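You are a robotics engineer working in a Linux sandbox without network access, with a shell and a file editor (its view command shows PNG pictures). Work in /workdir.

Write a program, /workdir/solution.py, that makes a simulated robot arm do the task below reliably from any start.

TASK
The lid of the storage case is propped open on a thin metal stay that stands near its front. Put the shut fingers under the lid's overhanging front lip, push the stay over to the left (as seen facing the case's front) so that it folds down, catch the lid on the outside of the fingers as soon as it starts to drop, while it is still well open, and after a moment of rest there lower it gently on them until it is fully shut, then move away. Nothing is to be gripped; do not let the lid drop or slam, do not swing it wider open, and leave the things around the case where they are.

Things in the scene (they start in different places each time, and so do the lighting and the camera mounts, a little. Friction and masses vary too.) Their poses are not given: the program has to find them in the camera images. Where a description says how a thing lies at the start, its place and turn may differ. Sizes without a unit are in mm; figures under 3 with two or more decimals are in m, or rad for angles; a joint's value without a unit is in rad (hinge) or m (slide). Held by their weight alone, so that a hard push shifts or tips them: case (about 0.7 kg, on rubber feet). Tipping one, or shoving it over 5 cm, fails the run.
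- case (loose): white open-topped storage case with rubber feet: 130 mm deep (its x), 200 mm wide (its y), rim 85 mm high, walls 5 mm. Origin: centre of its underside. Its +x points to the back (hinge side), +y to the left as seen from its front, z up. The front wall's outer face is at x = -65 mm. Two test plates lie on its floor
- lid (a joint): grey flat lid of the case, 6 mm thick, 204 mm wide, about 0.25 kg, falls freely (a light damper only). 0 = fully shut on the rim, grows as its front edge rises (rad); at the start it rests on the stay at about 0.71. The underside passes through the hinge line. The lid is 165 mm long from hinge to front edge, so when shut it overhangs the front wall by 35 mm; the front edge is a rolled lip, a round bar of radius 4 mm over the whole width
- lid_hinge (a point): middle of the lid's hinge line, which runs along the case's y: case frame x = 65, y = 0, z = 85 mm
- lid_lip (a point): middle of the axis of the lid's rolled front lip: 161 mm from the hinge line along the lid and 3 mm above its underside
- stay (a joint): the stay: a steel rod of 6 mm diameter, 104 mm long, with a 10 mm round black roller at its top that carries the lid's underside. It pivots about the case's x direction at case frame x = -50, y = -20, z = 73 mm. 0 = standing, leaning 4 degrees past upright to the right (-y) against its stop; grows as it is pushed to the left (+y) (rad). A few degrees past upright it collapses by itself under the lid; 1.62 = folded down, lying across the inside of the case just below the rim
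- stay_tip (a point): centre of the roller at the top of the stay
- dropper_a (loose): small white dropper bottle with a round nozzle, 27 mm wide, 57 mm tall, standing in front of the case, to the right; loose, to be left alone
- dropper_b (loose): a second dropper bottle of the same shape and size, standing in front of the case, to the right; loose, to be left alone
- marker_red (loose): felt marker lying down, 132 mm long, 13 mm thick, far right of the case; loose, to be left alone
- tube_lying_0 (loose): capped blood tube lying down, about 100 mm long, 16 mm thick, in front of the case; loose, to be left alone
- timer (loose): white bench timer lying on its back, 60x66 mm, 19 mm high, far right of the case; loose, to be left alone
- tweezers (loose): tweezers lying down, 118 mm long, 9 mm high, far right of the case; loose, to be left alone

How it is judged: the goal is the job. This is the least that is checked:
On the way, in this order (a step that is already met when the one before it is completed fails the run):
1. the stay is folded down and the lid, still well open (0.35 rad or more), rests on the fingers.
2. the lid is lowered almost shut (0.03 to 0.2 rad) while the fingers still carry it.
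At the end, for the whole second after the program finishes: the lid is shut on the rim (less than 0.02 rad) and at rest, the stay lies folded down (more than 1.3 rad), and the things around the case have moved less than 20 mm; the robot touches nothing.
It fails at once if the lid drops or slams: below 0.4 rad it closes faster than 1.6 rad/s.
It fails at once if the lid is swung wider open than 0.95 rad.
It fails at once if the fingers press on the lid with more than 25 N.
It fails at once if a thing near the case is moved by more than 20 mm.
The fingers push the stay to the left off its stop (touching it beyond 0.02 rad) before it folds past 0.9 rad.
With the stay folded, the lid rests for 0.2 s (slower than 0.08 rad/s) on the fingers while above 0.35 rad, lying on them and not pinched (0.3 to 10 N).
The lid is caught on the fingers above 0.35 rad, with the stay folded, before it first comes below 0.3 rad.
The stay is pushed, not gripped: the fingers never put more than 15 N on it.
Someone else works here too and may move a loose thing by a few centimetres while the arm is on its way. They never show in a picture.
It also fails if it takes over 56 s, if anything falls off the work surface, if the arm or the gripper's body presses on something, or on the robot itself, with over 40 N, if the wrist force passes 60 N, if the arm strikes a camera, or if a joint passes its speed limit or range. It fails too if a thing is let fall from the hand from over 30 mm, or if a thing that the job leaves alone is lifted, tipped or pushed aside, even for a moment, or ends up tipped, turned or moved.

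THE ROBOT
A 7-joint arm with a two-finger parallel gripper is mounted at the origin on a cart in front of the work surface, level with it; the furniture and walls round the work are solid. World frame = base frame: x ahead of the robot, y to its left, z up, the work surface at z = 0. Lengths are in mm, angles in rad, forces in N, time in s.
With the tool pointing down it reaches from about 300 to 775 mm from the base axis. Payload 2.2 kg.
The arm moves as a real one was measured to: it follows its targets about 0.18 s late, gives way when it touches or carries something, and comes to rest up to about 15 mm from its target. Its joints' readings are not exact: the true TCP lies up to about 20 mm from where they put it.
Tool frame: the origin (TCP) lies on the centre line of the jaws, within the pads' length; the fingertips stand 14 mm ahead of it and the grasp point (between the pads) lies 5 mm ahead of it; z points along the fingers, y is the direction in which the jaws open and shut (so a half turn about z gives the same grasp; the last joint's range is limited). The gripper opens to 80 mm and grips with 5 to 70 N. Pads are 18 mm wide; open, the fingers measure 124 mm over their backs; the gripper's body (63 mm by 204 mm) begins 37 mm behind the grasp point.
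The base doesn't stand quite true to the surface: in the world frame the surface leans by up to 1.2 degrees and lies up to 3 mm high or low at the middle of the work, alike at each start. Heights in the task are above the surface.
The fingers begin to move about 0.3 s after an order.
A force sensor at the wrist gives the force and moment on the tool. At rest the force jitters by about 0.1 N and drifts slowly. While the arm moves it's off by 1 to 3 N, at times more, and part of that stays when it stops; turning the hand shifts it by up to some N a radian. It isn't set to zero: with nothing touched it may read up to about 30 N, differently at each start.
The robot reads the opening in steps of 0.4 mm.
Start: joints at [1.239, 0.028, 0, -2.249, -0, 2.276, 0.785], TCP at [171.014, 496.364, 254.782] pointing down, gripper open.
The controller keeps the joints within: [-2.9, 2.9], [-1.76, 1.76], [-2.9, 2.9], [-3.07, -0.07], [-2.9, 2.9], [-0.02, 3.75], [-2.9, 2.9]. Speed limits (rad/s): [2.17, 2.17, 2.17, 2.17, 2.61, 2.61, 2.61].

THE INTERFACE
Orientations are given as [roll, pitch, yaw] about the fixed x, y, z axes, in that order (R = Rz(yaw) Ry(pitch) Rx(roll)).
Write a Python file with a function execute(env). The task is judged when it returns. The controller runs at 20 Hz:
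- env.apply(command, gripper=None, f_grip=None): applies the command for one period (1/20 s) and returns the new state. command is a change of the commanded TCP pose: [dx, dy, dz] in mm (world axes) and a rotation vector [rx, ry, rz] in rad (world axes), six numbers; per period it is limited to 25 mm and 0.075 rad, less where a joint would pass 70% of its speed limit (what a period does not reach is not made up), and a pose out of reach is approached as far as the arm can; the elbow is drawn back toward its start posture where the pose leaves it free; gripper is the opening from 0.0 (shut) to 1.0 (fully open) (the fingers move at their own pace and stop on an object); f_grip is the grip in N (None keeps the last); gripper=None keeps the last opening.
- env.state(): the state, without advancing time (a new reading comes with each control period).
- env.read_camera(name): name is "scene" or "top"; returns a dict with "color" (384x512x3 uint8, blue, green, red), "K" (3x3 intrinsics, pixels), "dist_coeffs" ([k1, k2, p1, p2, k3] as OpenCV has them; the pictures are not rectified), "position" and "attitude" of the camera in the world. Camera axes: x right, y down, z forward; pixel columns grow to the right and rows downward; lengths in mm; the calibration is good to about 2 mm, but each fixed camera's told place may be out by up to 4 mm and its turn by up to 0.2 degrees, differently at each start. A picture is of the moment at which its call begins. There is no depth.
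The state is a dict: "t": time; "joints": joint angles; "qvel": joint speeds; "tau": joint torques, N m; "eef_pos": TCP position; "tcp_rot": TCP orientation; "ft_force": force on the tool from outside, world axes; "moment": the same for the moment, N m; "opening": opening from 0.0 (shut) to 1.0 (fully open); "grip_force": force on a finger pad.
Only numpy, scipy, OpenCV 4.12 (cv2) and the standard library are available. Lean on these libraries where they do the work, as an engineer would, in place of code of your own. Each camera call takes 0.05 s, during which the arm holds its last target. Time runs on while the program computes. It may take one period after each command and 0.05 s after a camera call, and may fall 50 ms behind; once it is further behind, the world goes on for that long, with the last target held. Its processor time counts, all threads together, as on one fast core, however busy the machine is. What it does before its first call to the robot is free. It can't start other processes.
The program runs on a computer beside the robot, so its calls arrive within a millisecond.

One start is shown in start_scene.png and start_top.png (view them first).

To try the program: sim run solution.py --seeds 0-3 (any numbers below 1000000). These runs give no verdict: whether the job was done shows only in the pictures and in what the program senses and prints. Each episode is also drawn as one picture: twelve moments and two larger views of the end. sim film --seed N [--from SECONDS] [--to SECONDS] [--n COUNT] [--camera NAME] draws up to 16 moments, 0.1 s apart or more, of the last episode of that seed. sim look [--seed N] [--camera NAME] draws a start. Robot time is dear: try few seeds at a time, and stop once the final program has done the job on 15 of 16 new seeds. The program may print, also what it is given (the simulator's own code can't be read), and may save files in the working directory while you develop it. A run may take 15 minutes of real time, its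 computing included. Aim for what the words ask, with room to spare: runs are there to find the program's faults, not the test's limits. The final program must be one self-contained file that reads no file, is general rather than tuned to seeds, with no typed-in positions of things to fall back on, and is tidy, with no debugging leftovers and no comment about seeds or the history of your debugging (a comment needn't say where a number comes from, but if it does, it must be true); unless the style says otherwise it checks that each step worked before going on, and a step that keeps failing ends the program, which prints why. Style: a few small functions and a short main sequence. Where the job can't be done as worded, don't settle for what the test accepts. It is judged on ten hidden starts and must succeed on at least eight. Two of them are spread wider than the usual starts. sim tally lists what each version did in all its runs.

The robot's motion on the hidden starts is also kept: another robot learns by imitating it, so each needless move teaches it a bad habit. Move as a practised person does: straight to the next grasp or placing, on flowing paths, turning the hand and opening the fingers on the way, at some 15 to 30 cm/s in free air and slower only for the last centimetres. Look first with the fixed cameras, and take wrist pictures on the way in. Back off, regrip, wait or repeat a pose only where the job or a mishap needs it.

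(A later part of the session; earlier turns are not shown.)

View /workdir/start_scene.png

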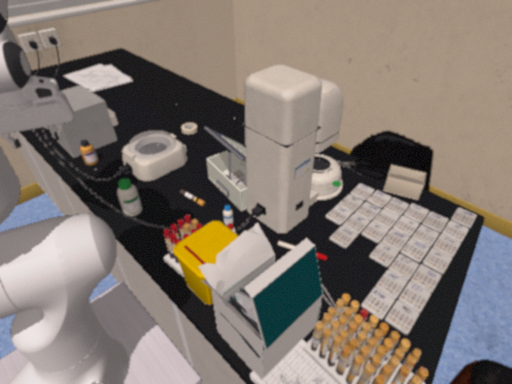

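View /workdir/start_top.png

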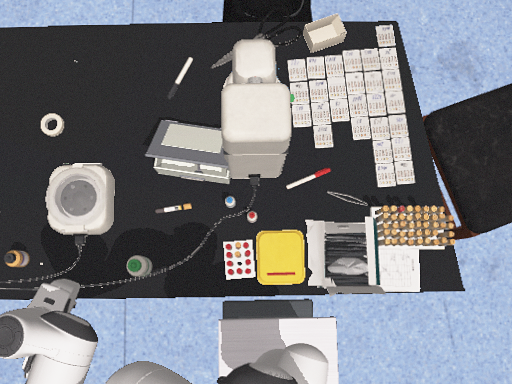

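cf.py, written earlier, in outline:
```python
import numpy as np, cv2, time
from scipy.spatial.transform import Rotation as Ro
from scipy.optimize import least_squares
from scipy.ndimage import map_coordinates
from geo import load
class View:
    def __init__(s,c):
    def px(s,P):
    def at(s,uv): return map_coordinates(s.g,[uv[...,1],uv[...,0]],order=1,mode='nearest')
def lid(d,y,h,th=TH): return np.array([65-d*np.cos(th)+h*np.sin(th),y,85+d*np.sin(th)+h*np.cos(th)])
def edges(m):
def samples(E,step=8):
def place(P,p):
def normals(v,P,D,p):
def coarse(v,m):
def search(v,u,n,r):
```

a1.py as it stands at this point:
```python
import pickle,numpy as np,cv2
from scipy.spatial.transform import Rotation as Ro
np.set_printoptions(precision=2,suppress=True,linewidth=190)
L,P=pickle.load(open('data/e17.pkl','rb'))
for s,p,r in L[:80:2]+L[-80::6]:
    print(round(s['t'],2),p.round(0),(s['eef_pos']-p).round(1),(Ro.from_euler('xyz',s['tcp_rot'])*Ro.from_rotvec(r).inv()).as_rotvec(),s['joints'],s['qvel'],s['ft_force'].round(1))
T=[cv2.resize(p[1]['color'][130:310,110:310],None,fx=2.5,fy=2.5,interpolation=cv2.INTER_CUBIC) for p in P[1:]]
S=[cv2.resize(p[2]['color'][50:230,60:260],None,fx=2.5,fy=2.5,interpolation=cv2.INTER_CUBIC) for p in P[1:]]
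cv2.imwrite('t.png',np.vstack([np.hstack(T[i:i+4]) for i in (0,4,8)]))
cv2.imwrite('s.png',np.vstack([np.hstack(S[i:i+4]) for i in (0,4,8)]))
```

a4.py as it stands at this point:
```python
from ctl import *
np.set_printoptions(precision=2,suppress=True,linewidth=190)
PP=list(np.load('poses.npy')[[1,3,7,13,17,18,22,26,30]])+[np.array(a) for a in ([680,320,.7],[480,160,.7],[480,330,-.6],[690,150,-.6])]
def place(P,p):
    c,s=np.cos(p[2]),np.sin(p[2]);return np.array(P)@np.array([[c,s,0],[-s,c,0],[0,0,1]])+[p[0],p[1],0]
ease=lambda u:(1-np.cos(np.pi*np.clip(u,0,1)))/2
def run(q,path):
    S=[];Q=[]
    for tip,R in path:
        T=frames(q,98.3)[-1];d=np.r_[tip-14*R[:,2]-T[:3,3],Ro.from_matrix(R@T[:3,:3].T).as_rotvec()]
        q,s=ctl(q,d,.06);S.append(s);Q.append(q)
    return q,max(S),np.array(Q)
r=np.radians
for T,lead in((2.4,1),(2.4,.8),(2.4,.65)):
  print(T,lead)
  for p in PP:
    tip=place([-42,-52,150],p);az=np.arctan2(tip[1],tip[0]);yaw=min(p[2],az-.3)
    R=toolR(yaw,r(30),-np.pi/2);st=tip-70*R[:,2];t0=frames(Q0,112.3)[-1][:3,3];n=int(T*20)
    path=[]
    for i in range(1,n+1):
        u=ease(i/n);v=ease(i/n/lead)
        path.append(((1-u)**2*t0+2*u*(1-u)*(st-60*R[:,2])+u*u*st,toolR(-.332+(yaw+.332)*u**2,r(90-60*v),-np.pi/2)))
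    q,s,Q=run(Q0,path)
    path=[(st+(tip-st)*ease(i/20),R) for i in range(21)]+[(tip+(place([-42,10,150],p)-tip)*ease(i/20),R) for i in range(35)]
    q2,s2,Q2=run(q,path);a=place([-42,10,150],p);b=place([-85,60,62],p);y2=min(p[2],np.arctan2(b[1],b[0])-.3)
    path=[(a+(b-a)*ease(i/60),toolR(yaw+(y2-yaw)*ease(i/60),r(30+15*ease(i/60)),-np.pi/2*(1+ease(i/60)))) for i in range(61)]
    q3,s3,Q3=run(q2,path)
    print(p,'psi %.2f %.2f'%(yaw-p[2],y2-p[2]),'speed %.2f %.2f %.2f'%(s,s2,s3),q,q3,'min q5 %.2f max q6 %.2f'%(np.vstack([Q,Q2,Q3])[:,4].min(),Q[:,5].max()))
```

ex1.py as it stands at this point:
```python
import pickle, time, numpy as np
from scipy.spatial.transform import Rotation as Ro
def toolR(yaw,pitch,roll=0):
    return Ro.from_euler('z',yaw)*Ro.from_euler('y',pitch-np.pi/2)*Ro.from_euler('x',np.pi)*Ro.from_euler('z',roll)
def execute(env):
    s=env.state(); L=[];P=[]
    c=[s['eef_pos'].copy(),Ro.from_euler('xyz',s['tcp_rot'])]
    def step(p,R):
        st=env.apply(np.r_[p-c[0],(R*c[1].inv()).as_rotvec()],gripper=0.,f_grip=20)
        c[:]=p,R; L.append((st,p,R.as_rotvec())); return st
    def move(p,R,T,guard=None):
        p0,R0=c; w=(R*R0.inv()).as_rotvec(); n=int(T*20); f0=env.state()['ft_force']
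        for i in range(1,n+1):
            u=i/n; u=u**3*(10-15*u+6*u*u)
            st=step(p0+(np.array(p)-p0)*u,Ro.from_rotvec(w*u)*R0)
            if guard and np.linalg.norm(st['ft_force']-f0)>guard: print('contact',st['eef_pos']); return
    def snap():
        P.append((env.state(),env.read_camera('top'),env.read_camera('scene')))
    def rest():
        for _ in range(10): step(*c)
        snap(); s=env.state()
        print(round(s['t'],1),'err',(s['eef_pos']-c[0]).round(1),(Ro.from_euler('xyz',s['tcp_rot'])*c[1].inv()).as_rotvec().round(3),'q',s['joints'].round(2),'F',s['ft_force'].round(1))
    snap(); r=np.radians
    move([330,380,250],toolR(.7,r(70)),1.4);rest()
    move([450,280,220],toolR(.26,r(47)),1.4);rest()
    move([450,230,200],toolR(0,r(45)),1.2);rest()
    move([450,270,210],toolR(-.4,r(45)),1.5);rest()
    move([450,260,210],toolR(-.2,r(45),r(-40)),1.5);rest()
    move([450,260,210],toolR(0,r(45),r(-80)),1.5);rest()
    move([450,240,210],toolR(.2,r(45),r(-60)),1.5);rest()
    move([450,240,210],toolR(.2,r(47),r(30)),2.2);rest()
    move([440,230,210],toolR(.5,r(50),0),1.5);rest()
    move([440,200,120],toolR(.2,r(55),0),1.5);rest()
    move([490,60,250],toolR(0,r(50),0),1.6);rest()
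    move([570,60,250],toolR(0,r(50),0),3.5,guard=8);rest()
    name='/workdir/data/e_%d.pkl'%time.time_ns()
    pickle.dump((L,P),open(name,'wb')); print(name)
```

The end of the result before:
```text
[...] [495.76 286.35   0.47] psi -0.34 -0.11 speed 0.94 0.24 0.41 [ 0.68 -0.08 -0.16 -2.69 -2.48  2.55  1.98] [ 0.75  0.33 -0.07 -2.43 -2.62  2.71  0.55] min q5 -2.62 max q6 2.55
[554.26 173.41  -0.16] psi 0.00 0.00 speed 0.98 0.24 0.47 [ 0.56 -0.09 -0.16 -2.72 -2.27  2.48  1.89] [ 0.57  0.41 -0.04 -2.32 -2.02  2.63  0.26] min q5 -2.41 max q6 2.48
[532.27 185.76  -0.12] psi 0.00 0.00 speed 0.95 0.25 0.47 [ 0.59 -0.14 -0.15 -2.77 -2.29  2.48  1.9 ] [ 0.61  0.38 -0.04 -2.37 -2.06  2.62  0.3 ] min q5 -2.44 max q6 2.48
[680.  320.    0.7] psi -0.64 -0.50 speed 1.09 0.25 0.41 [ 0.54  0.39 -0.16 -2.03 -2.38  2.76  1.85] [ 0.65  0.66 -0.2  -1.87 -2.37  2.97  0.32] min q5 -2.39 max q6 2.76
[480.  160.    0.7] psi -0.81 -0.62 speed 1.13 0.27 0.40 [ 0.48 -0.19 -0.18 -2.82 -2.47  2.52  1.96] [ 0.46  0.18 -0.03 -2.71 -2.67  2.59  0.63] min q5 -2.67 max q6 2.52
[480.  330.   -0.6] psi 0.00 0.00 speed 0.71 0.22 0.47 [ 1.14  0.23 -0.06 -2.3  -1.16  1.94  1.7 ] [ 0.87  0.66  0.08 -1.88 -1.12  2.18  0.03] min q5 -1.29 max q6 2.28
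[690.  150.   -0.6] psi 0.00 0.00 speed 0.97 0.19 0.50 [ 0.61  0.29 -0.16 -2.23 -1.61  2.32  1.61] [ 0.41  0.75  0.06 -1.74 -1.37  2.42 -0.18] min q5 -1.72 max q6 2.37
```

```bash
cd /workdir; cat > a5.py <<'E'
exec(open('a4.py').read().split('for T,lead')[0])
def ease2(u,a=.3):
    u=np.clip(u,0,1);v=1/(1-a)
    f=lambda t:v*(t/2-a/(2*np.pi)*np.sin(np.pi*t/a))
    return f(u) if u<a else 1-f(1-u) if u>1-a else v*(u-a/2)
for T,pl,sw,a in((2.6,1,.4,.3),(2.6,1.5,.3,.3),(2.6,1.5,.15,.3),(2.6,2,0,.3),(2.6,2,.15,.3),(2.6,2,.3,.3),(2.6,1.5,.45,.3)):
  o=[];mx=0
  for p in PP:
    tip=place([-42,-52,150],p);az=np.arctan2(tip[1],tip[0]);yaw=min(p[2],az-.18)
    R=toolR(yaw,r(30),-np.pi/2);st=tip-70*R[:,2];t0=frames(Q0,112.3)[-1][:3,3];n=int(T*20)
    path=[]
    for i in range(1,n+1):
        u=ease2(i/n,a);v=1-(1-u)**pl
        path.append(((1-u)**2*t0+2*u*(1-u)*(st-60*R[:,2])+u*u*st,toolR(-.332+(yaw+.332)*u**2-sw*4*u*(1-u)*min(1,max(0,yaw+.5)),r(90-60*v),-np.pi/2)))
    q,s,Q=run(Q0,path);o.append(s)
    mx=max(mx,max(Ro.from_matrix(b[1]@a_[1].T).magnitude() for a_,b in zip(path,path[1:])))
  print(T,pl,sw,np.array(o),round(mx,3))
E
python3 a5.py
```

```text
2.6 1 0.4 [3.01 2.32 0.62 2.53 3.03 0.63 2.91 0.88 0.91 3.59 2.43 0.46 0.62] 0.055
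2.6 1.5 0.3 [1.06 0.96 0.63 0.98 1.21 0.7  1.26 0.77 0.76 1.2  1.   0.58 0.72] 0.045
2.6 1.5 0.15 [0.96 0.96 0.64 0.94 0.99 0.7  1.   0.81 0.8  1.   1.16 0.58 0.72] 0.039
2.6 2 0 [0.89 0.97 0.76 0.94 0.87 0.8  0.88 0.82 0.8  0.85 1.   0.68 0.83] 0.047
2.6 2 0.15 [0.82 0.88 0.74 0.85 0.87 0.8  0.9  0.79 0.77 0.83 0.93 0.68 0.83] 0.046
2.6 2 0.3 [0.9  0.84 0.72 0.87 0.96 0.8  0.98 0.76 0.74 0.92 0.89 0.68 0.83] 0.048
2.6 1.5 0.45 [1.39 1.02 0.61 1.14 1.69 0.69 1.73 0.74 0.75 1.61 1.03 0.58 0.72] 0.053
```

```bash
cd /workdir; cat > ex2.py <<'E'
import pickle, time, sys, numpy as np
sys.path.insert(0,'/workdir')
from scipy.spatial.transform import Rotation as Ro
import cf
def toolR(yaw,pitch,roll):
    return Ro.from_euler('ZYXZ'[:2],[yaw,pitch-np.pi/2])*Ro.from_euler('XZ',[np.pi,roll])
def ease(u,a=.3):
    v=1/(1-a);f=lambda t:v*(t/2-a/(2*np.pi)*np.sin(np.pi*t/a))
    return f(u) if u<a else 1-f(1-u) if u>1-a else v*(u-a/2)
def execute(env):
    s=env.state(); L=[];P=[];r=np.radians
    def snap(): P.append((env.state(),env.read_camera('top'),env.state(),env.read_camera('scene')))
    snap(); v=cf.View(P[0][1]);M=[18,117,75,0,102,165,3];p=cf.refine(v,cf.coarse(v,M)[0],M)[0];print(p)
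    sent=[s['eef_pos'].copy(),Ro.from_euler('xyz',s['tcp_rot'])]
    H=[(0,*sent),(env.state()['t'],*sent)];trim=np.zeros(6)
    def step(x):
        R=toolR(*x[3:]);g=x[:3]-14*R.apply([0,0,1]);st=env.state();t=st['t']
        H.append((t+.05,g,R));T=[h[0] for h in H];td=t-.16
        i=max(1,np.searchsorted(T,td));a,b=H[i-1],H[i];w=np.clip((td-a[0])/(b[0]-a[0]),0,1)
        e=np.r_[a[1]+(b[1]-a[1])*w-st['eef_pos'],(Ro.from_rotvec(w*(b[2]*a[2].inv()).as_rotvec())*a[2]*Ro.from_euler('xyz',st['tcp_rot']).inv()).as_rotvec()]
        trim[:]+=.13*e
        tp,tR=g+trim[:3],Ro.from_rotvec(trim[3:])*R
        env.apply(np.r_[tp-sent[0],(tR*sent[1].inv()).as_rotvec()],gripper=0.,f_grip=20);sent[:]=tp,tR
        L.append((st,x,e,trim.copy()));cur[:]=x
    cur=np.zeros(6)
    def follow(f,T):
        n=round(T*20)
        for i in range(1,n+1): step(f(ease(i/n)))
    def move(x,T):
        a=cur.copy();follow(lambda u:a+(np.array(x)-a)*u,T)
    def hold(T): move(cur.copy(),T)
    tip=cf.place(np.array([-42,-52,150]),p);yaw=min(p[2],np.arctan2(tip[1],tip[0])-.18)
    z=toolR(yaw,r(30),0).apply([0,0,1]);st=tip-70*z;t0=s['eef_pos']-[0,0,14]
    follow(lambda u:np.r_[(1-u)**2*t0+2*u*(1-u)*(st-60*z)+u*u*st,-.332+(yaw+.332)*u*u,r(30+60*(1-u)**2),-np.pi/2],2.7)
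    hold(.1);snap();hold(.4);snap()
    move(np.r_[tip-40*z,cur[3:]],.8);hold(.4);snap()
    move(np.r_[cf.place(np.array([-100,10,165]),p),cur[3:]],1.2);hold(.4);snap()
    for k,(ph,ro) in enumerate(((35,-120),(40,-150),(45,-180))):
        move(np.r_[cf.place(np.array([-125,25+15*k,150-25*k]),p),cur[3],r(ph),r(ro)],1.);hold(.3);snap()
    name='/workdir/data/e_%d.pkl'%time.time_ns()
    pickle.dump((L,P),open(name,'wb')); print(name)
E
cat > ren.py <<'E'
import re,os,sys
for blk in open('out.txt').read().split('\nseed '):
    m=re.search(r'(\d+): ran.*?(/workdir/data/e_\d+.pkl)',blk,re.S)
    if m: os.rename(m[2],f'data/{sys.argv[1]}{m[1]}.pkl')
E
sim run ex2.py --seeds 0-3 | tee out.txt; python3 ren.py h
```

```text
seed 0: ran (12.05 s, 0.05 s of it while the program computed)
  peaks (forces smoothed over 0.04 s; joint_speed as a share of its limit): {'wrist_N': 1.17, 'joint_speed': 0.61}
  printed:
    [ 6.33385701e+02  2.37928402e+02 -1.58838611e-02]
    /workdir/data/e_1799220340914081905.pkl
seed 1: ran (12.06 s, 0.06 s of it while the program computed)
  peaks (forces smoothed over 0.04 s; joint_speed as a share of its limit): {'wrist_N': 1.2, 'joint_speed': 0.63}
  printed:
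    [6.33702170e+02 2.93040840e+02 5.63364021e-01]
    /workdir/data/e_1799220340471878389.pkl
seed 2: ran (12.05 s, 0.05 s of it while the program computed)
  peaks (forces smoothed over 0.04 s; joint_speed as a share of its limit): {'wrist_N': 1.06, 'joint_speed': 0.55}
  printed:
    [ 6.02714015e+02  2.01880182e+02 -3.35959728e-01]
    /workdir/data/e_1799220343709580145.pkl
seed 3: ran (12.06 s, 0.06 s of it while the program computed)
  peaks (forces smoothed over 0.04 s; joint_speed as a share of its limit): {'wrist_N': 1.25, 'joint_speed': 0.68}
  printed:
    [5.99573299e+02 2.02207465e+02 1.35943259e-01]
    /workdir/data/e_1799220341290385364.pkl
seed 0 drawn, picture: /workdir/pics/film_37_0.png
seed 1 drawn, picture: /workdir/pics/film_37_1.png
seed 2 drawn, picture: /workdir/pics/film_37_2.png
seed 3 drawn, picture: /workdir/pics/film_37_3.png
4 run
```

```bash
cd /workdir; cat > a1.py <<'E'
import pickle,numpy as np,cv2
np.set_printoptions(precision=2,suppress=True,linewidth=190)
T=[];S=[]
for k in range(4):
    L,P=pickle.load(open(f'data/h{k}.pkl','rb'))
    if k==1:
        for s,x,e,tr in L[::3]: print(round(s['t'],2),x[:3].round(0),e[:3].round(1),e[3:].round(3),tr[:3].round(1),s['joints'],s['ft_force'].round(1))
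    T.append(np.hstack([cv2.resize(P[i][1]['color'][110:260,130:280],None,fx=3.3,fy=3.3,interpolation=cv2.INTER_CUBIC) for i in (2,3,5,7)]))
    S.append(np.hstack([cv2.resize(P[i][3]['color'][70:220,130:280],None,fx=3.3,fy=3.3,interpolation=cv2.INTER_CUBIC) for i in (2,3,5,7)]))
cv2.imwrite('t.png',np.vstack(T));cv2.imwrite('s.png',np.vstack(S))
E
python3 a1.py
```

View /workdir/t.png

View /workdir/s.png

```text
0.16 [171. 497. 242.] [ 0. -0.  0.] [ 0. -0. -0.] [ 0. -0.  0.] [ 1.24  0.03  0.   -2.25  0.    2.28  0.79] [ 0.6 -4.5 -2. ]
0.31 [175. 494. 241.] [-0.  0. -0.] [-0. -0. -0.] [ 0. -0. -0.] [ 1.24  0.03  0.   -2.25  0.    2.28  0.79] [ 0.6 -4.4 -2.1]
0.46 [189. 482. 240.] [ 0.8 -0.9 -0.1] [-0. -0.  0.] [ 0.1 -0.2 -0. ] [ 1.24  0.03 -0.   -2.25 -0.    2.28  0.79] [-0.  -4.3 -1.9]
0.61 [217. 458. 238.] [ 1.2 -4.9 -0.2] [-0.   -0.01 -0.01] [ 0.6 -1.5 -0.1] [ 1.24  0.03 -0.01 -2.25 -0.03  2.28  0.79] [-0.1 -3.1 -1.9]
0.76 [257. 425. 234.] [-1.2 -8.3  2.2] [ 0.01 -0.01 -0.01] [ 0.5 -4.4  0.4] [ 1.22  0.02 -0.03 -2.27 -0.12  2.28  0.8 ] [ 0.  -2.6 -3.9]
0.91 [302. 389. 230.] [-5.  -9.   3.2] [ 0.02 -0.01 -0.  ] [-0.9 -7.9  1.6] [ 1.18  0.   -0.06 -2.31 -0.27  2.29  0.85] [-0.5 -2.1 -2.9]
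1.06 [345. 355. 226.] [-7.9 -6.1  1.5] [ 0.02 -0.01  0.01] [ -3.7 -10.8   2.4] [ 1.13 -0.03 -0.09 -2.37 -0.48  2.33  0.91] [-1.8 -4.7 -0.4]
1.21 [384. 325. 222.] [-8.  -0.4 -0.7] [ 0.01 -0.    0.01] [ -6.9 -11.7   2.4] [ 1.06 -0.06 -0.12 -2.43 -0.7   2.39  0.98] [ 0.6 -3.8 -3. ]
1.36 [420. 298. 217.] [-4.5  4.6 -1.6] [0.01 0.   0.01] [ -9.2 -10.5   1.9] [ 0.98 -0.07 -0.14 -2.48 -0.94  2.45  1.08] [ 1.  -4.2 -0.4]
1.51 [452. 275. 213.] [ 1.7  7.4 -3.3] [0.   0.01 0.01] [-9.4 -7.9  0.9] [ 0.91 -0.07 -0.16 -2.51 -1.19  2.51  1.19] [-0.5 -4.  -1.4]
1.66 [480. 256. 208.] [ 7.7  8.5 -6.4] [-0.01  0.01  0.  ] [-7.1 -4.7 -1.2] [ 0.84 -0.06 -0.19 -2.52 -1.43  2.56  1.31] [-0.7 -2.1 -1.9]
1.81 [505. 241. 204.] [14.8 10.3 -4.3] [-0.01  0.01  0.  ] [-2.2 -0.9 -3.2] [ 0.79 -0.03 -0.21 -2.51 -1.66  2.6   1.43] [-1.5 -3.2 -0.4]
1.96 [526. 229. 199.] [15.9  8.7 -2.8] [-0.  0.  0.] [ 4.1  2.9 -4.5] [ 0.75  0.02 -0.23 -2.48 -1.88  2.62  1.56] [-0.7 -3.9 -1.9]
2.11 [543. 221. 194.] [11.6  4.7 -1.8] [-0.    0.01  0.  ] [ 9.3  5.2 -5.3] [ 0.7   0.08 -0.23 -2.42 -2.08  2.65  1.69] [-1.1 -3.6 -1.5]
2.26 [555. 217. 190.] [ 5.4  1.9 -0.2] [0.   0.01 0.01] [12.2  6.3 -5.6] [ 0.66  0.15 -0.23 -2.36 -2.28  2.67  1.82] [ 1.2 -3.  -1.8]
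2.41 [562. 216. 187.] [-0.   0.9  2. ] [0.   0.01 0.01] [12.8  6.7 -5.2] [ 0.61  0.2  -0.21 -2.3  -2.45  2.69  1.93] [-0.1 -4.7 -1. ]
2.56 [565. 216. 186.] [-3.4 -0.3  4. ] [0.   0.01 0.01] [11.9  6.8 -3.8] [ 0.55  0.24 -0.17 -2.26 -2.59  2.71  2.02] [-0.  -3.5 -2.4]
2.71 [566. 217. 185.] [-4.8 -1.7  4.8] [-0.  0.  0.] [10.2  6.3 -2. ] [ 0.5   0.26 -0.13 -2.23 -2.67  2.72  2.07] [-0.1 -4.7 -1.4]
2.86 [566. 217. 185.] [-4.8 -2.7  4.1] [-0.01  0.   -0.  ] [ 8.2  5.4 -0.3] [ 0.46  0.26 -0.09 -2.22 -2.71  2.73  2.09] [-0.4 -4.  -1.6]
3.11 [566. 217. 185.] [-4.3 -3.5  4.1] [-0.01 -0.01 -0.  ] [6.5 4.1 1.3] [ 0.42  0.26 -0.04 -2.22 -2.71  2.73  2.09] [-0.5 -4.1 -1.4]
3.26 [566. 217. 185.] [-4.2 -3.7  4.2] [-0.02 -0.01 -0.  ] [4.9 2.7 2.9] [ 0.4   0.26 -0.03 -2.22 -2.71  2.73  2.09] [-0.2 -3.9 -1.7]
3.41 [566. 217. 185.] [-4.1 -3.7  4.3] [-0.02 -0.01  0.  ] [3.3 1.2 4.6] [ 0.38  0.26 -0.01 -2.22 -2.71  2.73  2.09] [-0.5 -4.1 -1.3]
3.66 [568. 217. 184.] [-4.6 -2.8  3.9] [-0.02 -0.01 -0.  ] [1.5 0.  6.2] [ 0.35  0.26  0.02 -2.22 -2.71  2.73  2.08] [-0.4 -4.1 -2. ]
3.81 [574. 218. 180.] [-4.4 -2.6  2.8] [-0.02 -0.01 -0.  ] [-0.3 -1.   7.4] [ 0.34  0.26  0.03 -2.22 -2.71  2.73  2.07] [-0.5 -3.6 -1.9]
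3.96 [581. 219. 176.] [ 0.3 -0.9 -0.2] [-0.01 -0.01 -0.01] [-0.9 -1.6  7.8] [ 0.32  0.26  0.04 -2.22 -2.71  2.73  2.05] [-0.7 -3.8 -1.9]
4.11 [588. 220. 172.] [ 6.1  1.9 -4.6] [-0.   -0.   -0.01] [ 0.8 -1.3  6.7] [ 0.31  0.26  0.06 -2.22 -2.71  2.73  2.04] [-0.3 -3.7 -1.9]
4.26 [592. 221. 170.] [ 9.2  3.7 -8.5] [ 0.    0.   -0.01] [4.1 0.  3.8] [ 0.29  0.27  0.07 -2.21 -2.71  2.73  2.03] [-0.6 -4.8 -1.1]
4.41 [592. 221. 170.] [ 8.4  3.5 -8. ] [ 0.    0.01 -0.01] [7.6 1.4 0.4] [ 0.27  0.29  0.09 -2.19 -2.71  2.72  2.02] [-0.7 -3.9 -0.6]
4.56 [592. 221. 170.] [ 3.9  1.8 -2.9] [ 0.    0.   -0.01] [ 9.7  2.4 -1.4] [ 0.26  0.31  0.11 -2.17 -2.7   2.71  2.01] [ 0.1 -4.  -1.2]
4.71 [592. 221. 170.] [0.3 0.1 1.1] [ 0.  0. -0.] [10.3  2.6 -1.4] [ 0.24  0.33  0.12 -2.16 -2.69  2.71  2.  ] [ 0.1 -4.6 -2. ]
4.96 [591. 222. 170.] [-2.3 -0.8  2.4] [ 0. -0. -0.] [ 9.5  2.3 -0.4] [ 0.22  0.34  0.14 -2.15 -2.69  2.71  1.99] [-0.6 -4.5 -1.4]
5.11 [585. 225. 169.] [-2.6 -1.2  2. ] [-0. -0. -0.] [8.5 1.9 0.4] [ 0.21  0.34  0.15 -2.15 -2.68  2.71  1.99] [-0.3 -4.2 -1.2]
5.26 [576. 230. 168.] [-5.5 -2.1  1.1] [-0. -0. -0.] [6.9 1.2 1. ] [ 0.2   0.34  0.17 -2.15 -2.68  2.71  1.98] [-0.4 -3.7 -2.4]
5.41 [568. 234. 168.] [-10.1  -3.8   0.9] [-0.01 -0.   -0.  ] [ 3.5 -0.   1.2] [ 0.2   0.34  0.18 -2.15 -2.66  2.7   1.97] [-0.5 -4.6 -1.8]
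5.56 [559. 239. 167.] [-10.9  -5.1   4.8] [-0.01 -0.01 -0.01] [-0.8 -1.9  2.5] [ 0.2   0.34  0.2  -2.17 -2.65  2.68  1.96] [ 1.  -4.1 -1.1]
5.71 [551. 244. 166.] [-8.9 -4.   7.8] [-0.01 -0.01 -0.  ] [-4.5 -3.7  5.2] [ 0.2   0.33  0.21 -2.2  -2.63  2.66  1.96] [-0.6 -4.3 -3. ]
5.86 [545. 247. 165.] [-6.  -1.5  6.6] [-0.   -0.01  0.  ] [-7.2 -4.6  8.1] [ 0.2   0.31  0.23 -2.24 -2.61  2.65  1.95] [-0.3 -4.4 -1.5]
6.01 [544. 248. 165.] [-2.8  0.5  2.9] [-0.   -0.01  0.  ] [-8.8 -4.6  9.7] [ 0.2   0.28  0.23 -2.27 -2.59  2.63  1.95] [-0.9 -4.  -1.2]
6.16 [544. 248. 165.] [ 1.2  0.9 -0.6] [ 0. -0.  0.] [-8.8 -4.3  9.9] [ 0.21  0.26  0.23 -2.29 -2.58  2.62  1.94] [-0.5 -3.7 -1.8]
6.31 [544. 248. 165.] [ 3.5  1.2 -2.4] [0. 0. 0.] [-7.7 -3.9  9.2] [ 0.21  0.25  0.23 -2.3  -2.58  2.62  1.94] [-0.8 -3.9 -1.6]
6.56 [544. 248. 165.] [ 3.5  1.4 -2.6] [0. 0. 0.] [-6.3 -3.3  8.2] [ 0.21  0.25  0.23 -2.3  -2.58  2.62  1.94] [-0.4 -3.9 -1.6]
6.71 [541. 248. 164.] [ 3.5  1.4 -2.6] [0. 0. 0.] [-4.9 -2.8  7.1] [ 0.21  0.25  0.23 -2.3  -2.58  2.62  1.94] [-0.7 -4.1 -1.4]
6.86 [535. 248. 161.] [ 2.9  0.9 -3. ] [ 0.01  0.01 -0.  ] [-3.7 -2.3  6. ] [ 0.22  0.25  0.23 -2.3  -2.58  2.62  1.92] [ 0.1 -3.3 -1.6]
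7.01 [529. 248. 158.] [ 0.3  0.3 -3.5] [-0.01  0.01  0.01] [-3.2 -2.1  4.7] [ 0.23  0.25  0.22 -2.31 -2.57  2.62  1.85] [-0.7 -4.1 -1.5]
7.16 [523. 248. 154.] [-0.7 -0.3 -2.3] [-0.02  0.01  0.01] [-3.4 -2.2  3.6] [ 0.24  0.25  0.21 -2.31 -2.56  2.63  1.74] [-1.  -2.2 -1.4]
7.31 [517. 247. 151.] [-0.8 -0.6 -0.4] [-0.02  0.01  0.01] [-3.7 -2.4  3.2] [ 0.26  0.25  0.2  -2.32 -2.55  2.65  1.62] [-1.  -4.4 -1. ]
7.46 [515. 247. 150.] [-1.  -0.6  1.1] [-0.01  0.    0.01] [-4.  -2.6  3.5] [ 0.27  0.25  0.19 -2.32 -2.53  2.67  1.5 ] [ 0.1 -3.6 -0.3]
7.61 [515. 247. 150.] [-1.1 -0.7  2.1] [-0.01 -0.    0.01] [-4.5 -2.9  4.2] [ 0.28  0.25  0.18 -2.33 -2.52  2.68  1.41] [-0.5 -3.2 -2. ]
7.76 [515. 247. 150.] [-0.5 -0.7  2.6] [ 0.01 -0.   -0.  ] [-4.8 -3.1  5.1] [ 0.28  0.25  0.18 -2.33 -2.52  2.68  1.38] [ 0.1 -3.9 -0.3]
8.01 [515. 248. 150.] [-0.2 -0.8  2.7] [ 0.02 -0.   -0.01] [-4.9 -3.4  6.2] [ 0.28  0.25  0.18 -2.33 -2.52  2.69  1.37] [ 0.  -3.4 -1. ]
8.16 [514. 249. 146.] [-0.2 -0.8  2.5] [ 0.02 -0.   -0.01] [-4.9 -3.7  7.2] [ 0.28  0.25  0.18 -2.33 -2.52  2.69  1.37] [ 0.4 -3.3 -1. ]
8.31 [512. 252. 141.] [ 0.2 -0.1  1.1] [ 0.01  0.   -0.01] [-4.9 -3.9  7.8] [ 0.28  0.25  0.18 -2.33 -2.52  2.69  1.33] [-0.6 -2.9 -0.9]
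8.46 [510. 255. 136.] [ 0.9  1.6 -2.6] [-0.01  0.    0.01] [-4.7 -3.5  7.4] [ 0.28  0.25  0.18 -2.33 -2.5   2.7   1.24] [-0.  -3.1 -1.5]
8.61 [508. 257. 130.] [ 2.3  2.5 -6.3] [-0.02  0.01  0.01] [-4.  -2.6  5.4] [ 0.29  0.25  0.17 -2.33 -2.49  2.71  1.13] [-0.3 -1.9 -1.8]
8.76 [507. 260. 126.] [ 4.4  3.  -7.9] [-0.02  0.01  0.01] [-2.5 -1.5  2.4] [ 0.3   0.26  0.16 -2.33 -2.46  2.72  1.  ] [ 0.6 -2.8 -1.3]
8.91 [507. 260. 125.] [ 7.   4.1 -5.8] [-0.01  0.01  0.02] [-0.1 -0.1 -0.3] [ 0.31  0.27  0.16 -2.33 -2.44  2.73  0.88] [-1.5 -3.  -2.3]
9.06 [507. 260. 125.] [ 7.9  4.4 -1.8] [0.   0.   0.01] [ 2.9  1.7 -1.5] [ 0.32  0.28  0.16 -2.32 -2.43  2.73  0.81] [ 0.4 -2.8 -1.8]
9.21 [507. 260. 125.] [5.7 2.9 0.7] [ 0.02  0.   -0.01] [ 5.5  3.  -1.5] [ 0.32  0.29  0.16 -2.31 -2.43  2.73  0.78] [-0.2 -2.4 -0.7]
9.46 [506. 261. 124.] [ 1.4 -0.1  1.2] [ 0.02  0.   -0.01] [ 6.3  3.2 -1. ] [ 0.32  0.31  0.16 -2.3  -2.43  2.73  0.77] [-0.3 -2.3 -1.7]
9.61 [505. 263. 120.] [ 0.5 -0.4  1.2] [ 0.02  0.   -0.01] [ 6.6  3.  -0.5] [ 0.31  0.31  0.16 -2.29 -2.43  2.74  0.76] [-0.4 -2.2 -1. ]
9.76 [503. 266. 114.] [ 0.2  0.3 -0.1] [ 0.01  0.   -0.01] [ 6.7  3.  -0.3] [ 0.31  0.31  0.16 -2.29 -2.42  2.75  0.7 ] [-0.2 -2.5 -0.7]
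9.91 [502. 268. 109.] [ 0.1  1.4 -1.3] [-0.01 -0.    0.01] [ 6.7  3.5 -0.7] [ 0.31  0.32  0.16 -2.28 -2.4   2.76  0.6 ] [-0.6 -2.3 -1.4]
10.06 [500. 271. 104.] [-0.1  2.3 -1.2] [-0.02 -0.    0.02] [ 6.7  4.2 -1.2] [ 0.31  0.34  0.16 -2.27 -2.38  2.77  0.48] [ 0.5 -1.7 -0.8]
10.21 [499. 273. 100.] [-0.   1.7 -0.8] [-0.01 -0.    0.02] [ 6.7  5.  -1.6] [ 0.32  0.35  0.16 -2.26 -2.36  2.78  0.35] [-0.1 -2.8 -0.7]
10.36 [499. 273. 100.] [ 0.1  0.1 -0.1] [-0.01 -0.    0.01] [ 6.7  5.3 -1.8] [ 0.32  0.37  0.16 -2.25 -2.34  2.79  0.23] [ 0.2 -2.  -1.3]
10.51 [499. 273. 100.] [-0.4 -0.6  1.4] [ 0. -0. -0.] [ 6.6  5.1 -1.4] [ 0.32  0.38  0.16 -2.25 -2.33  2.79  0.18] [ 0.1 -2.1 -1.9]
```

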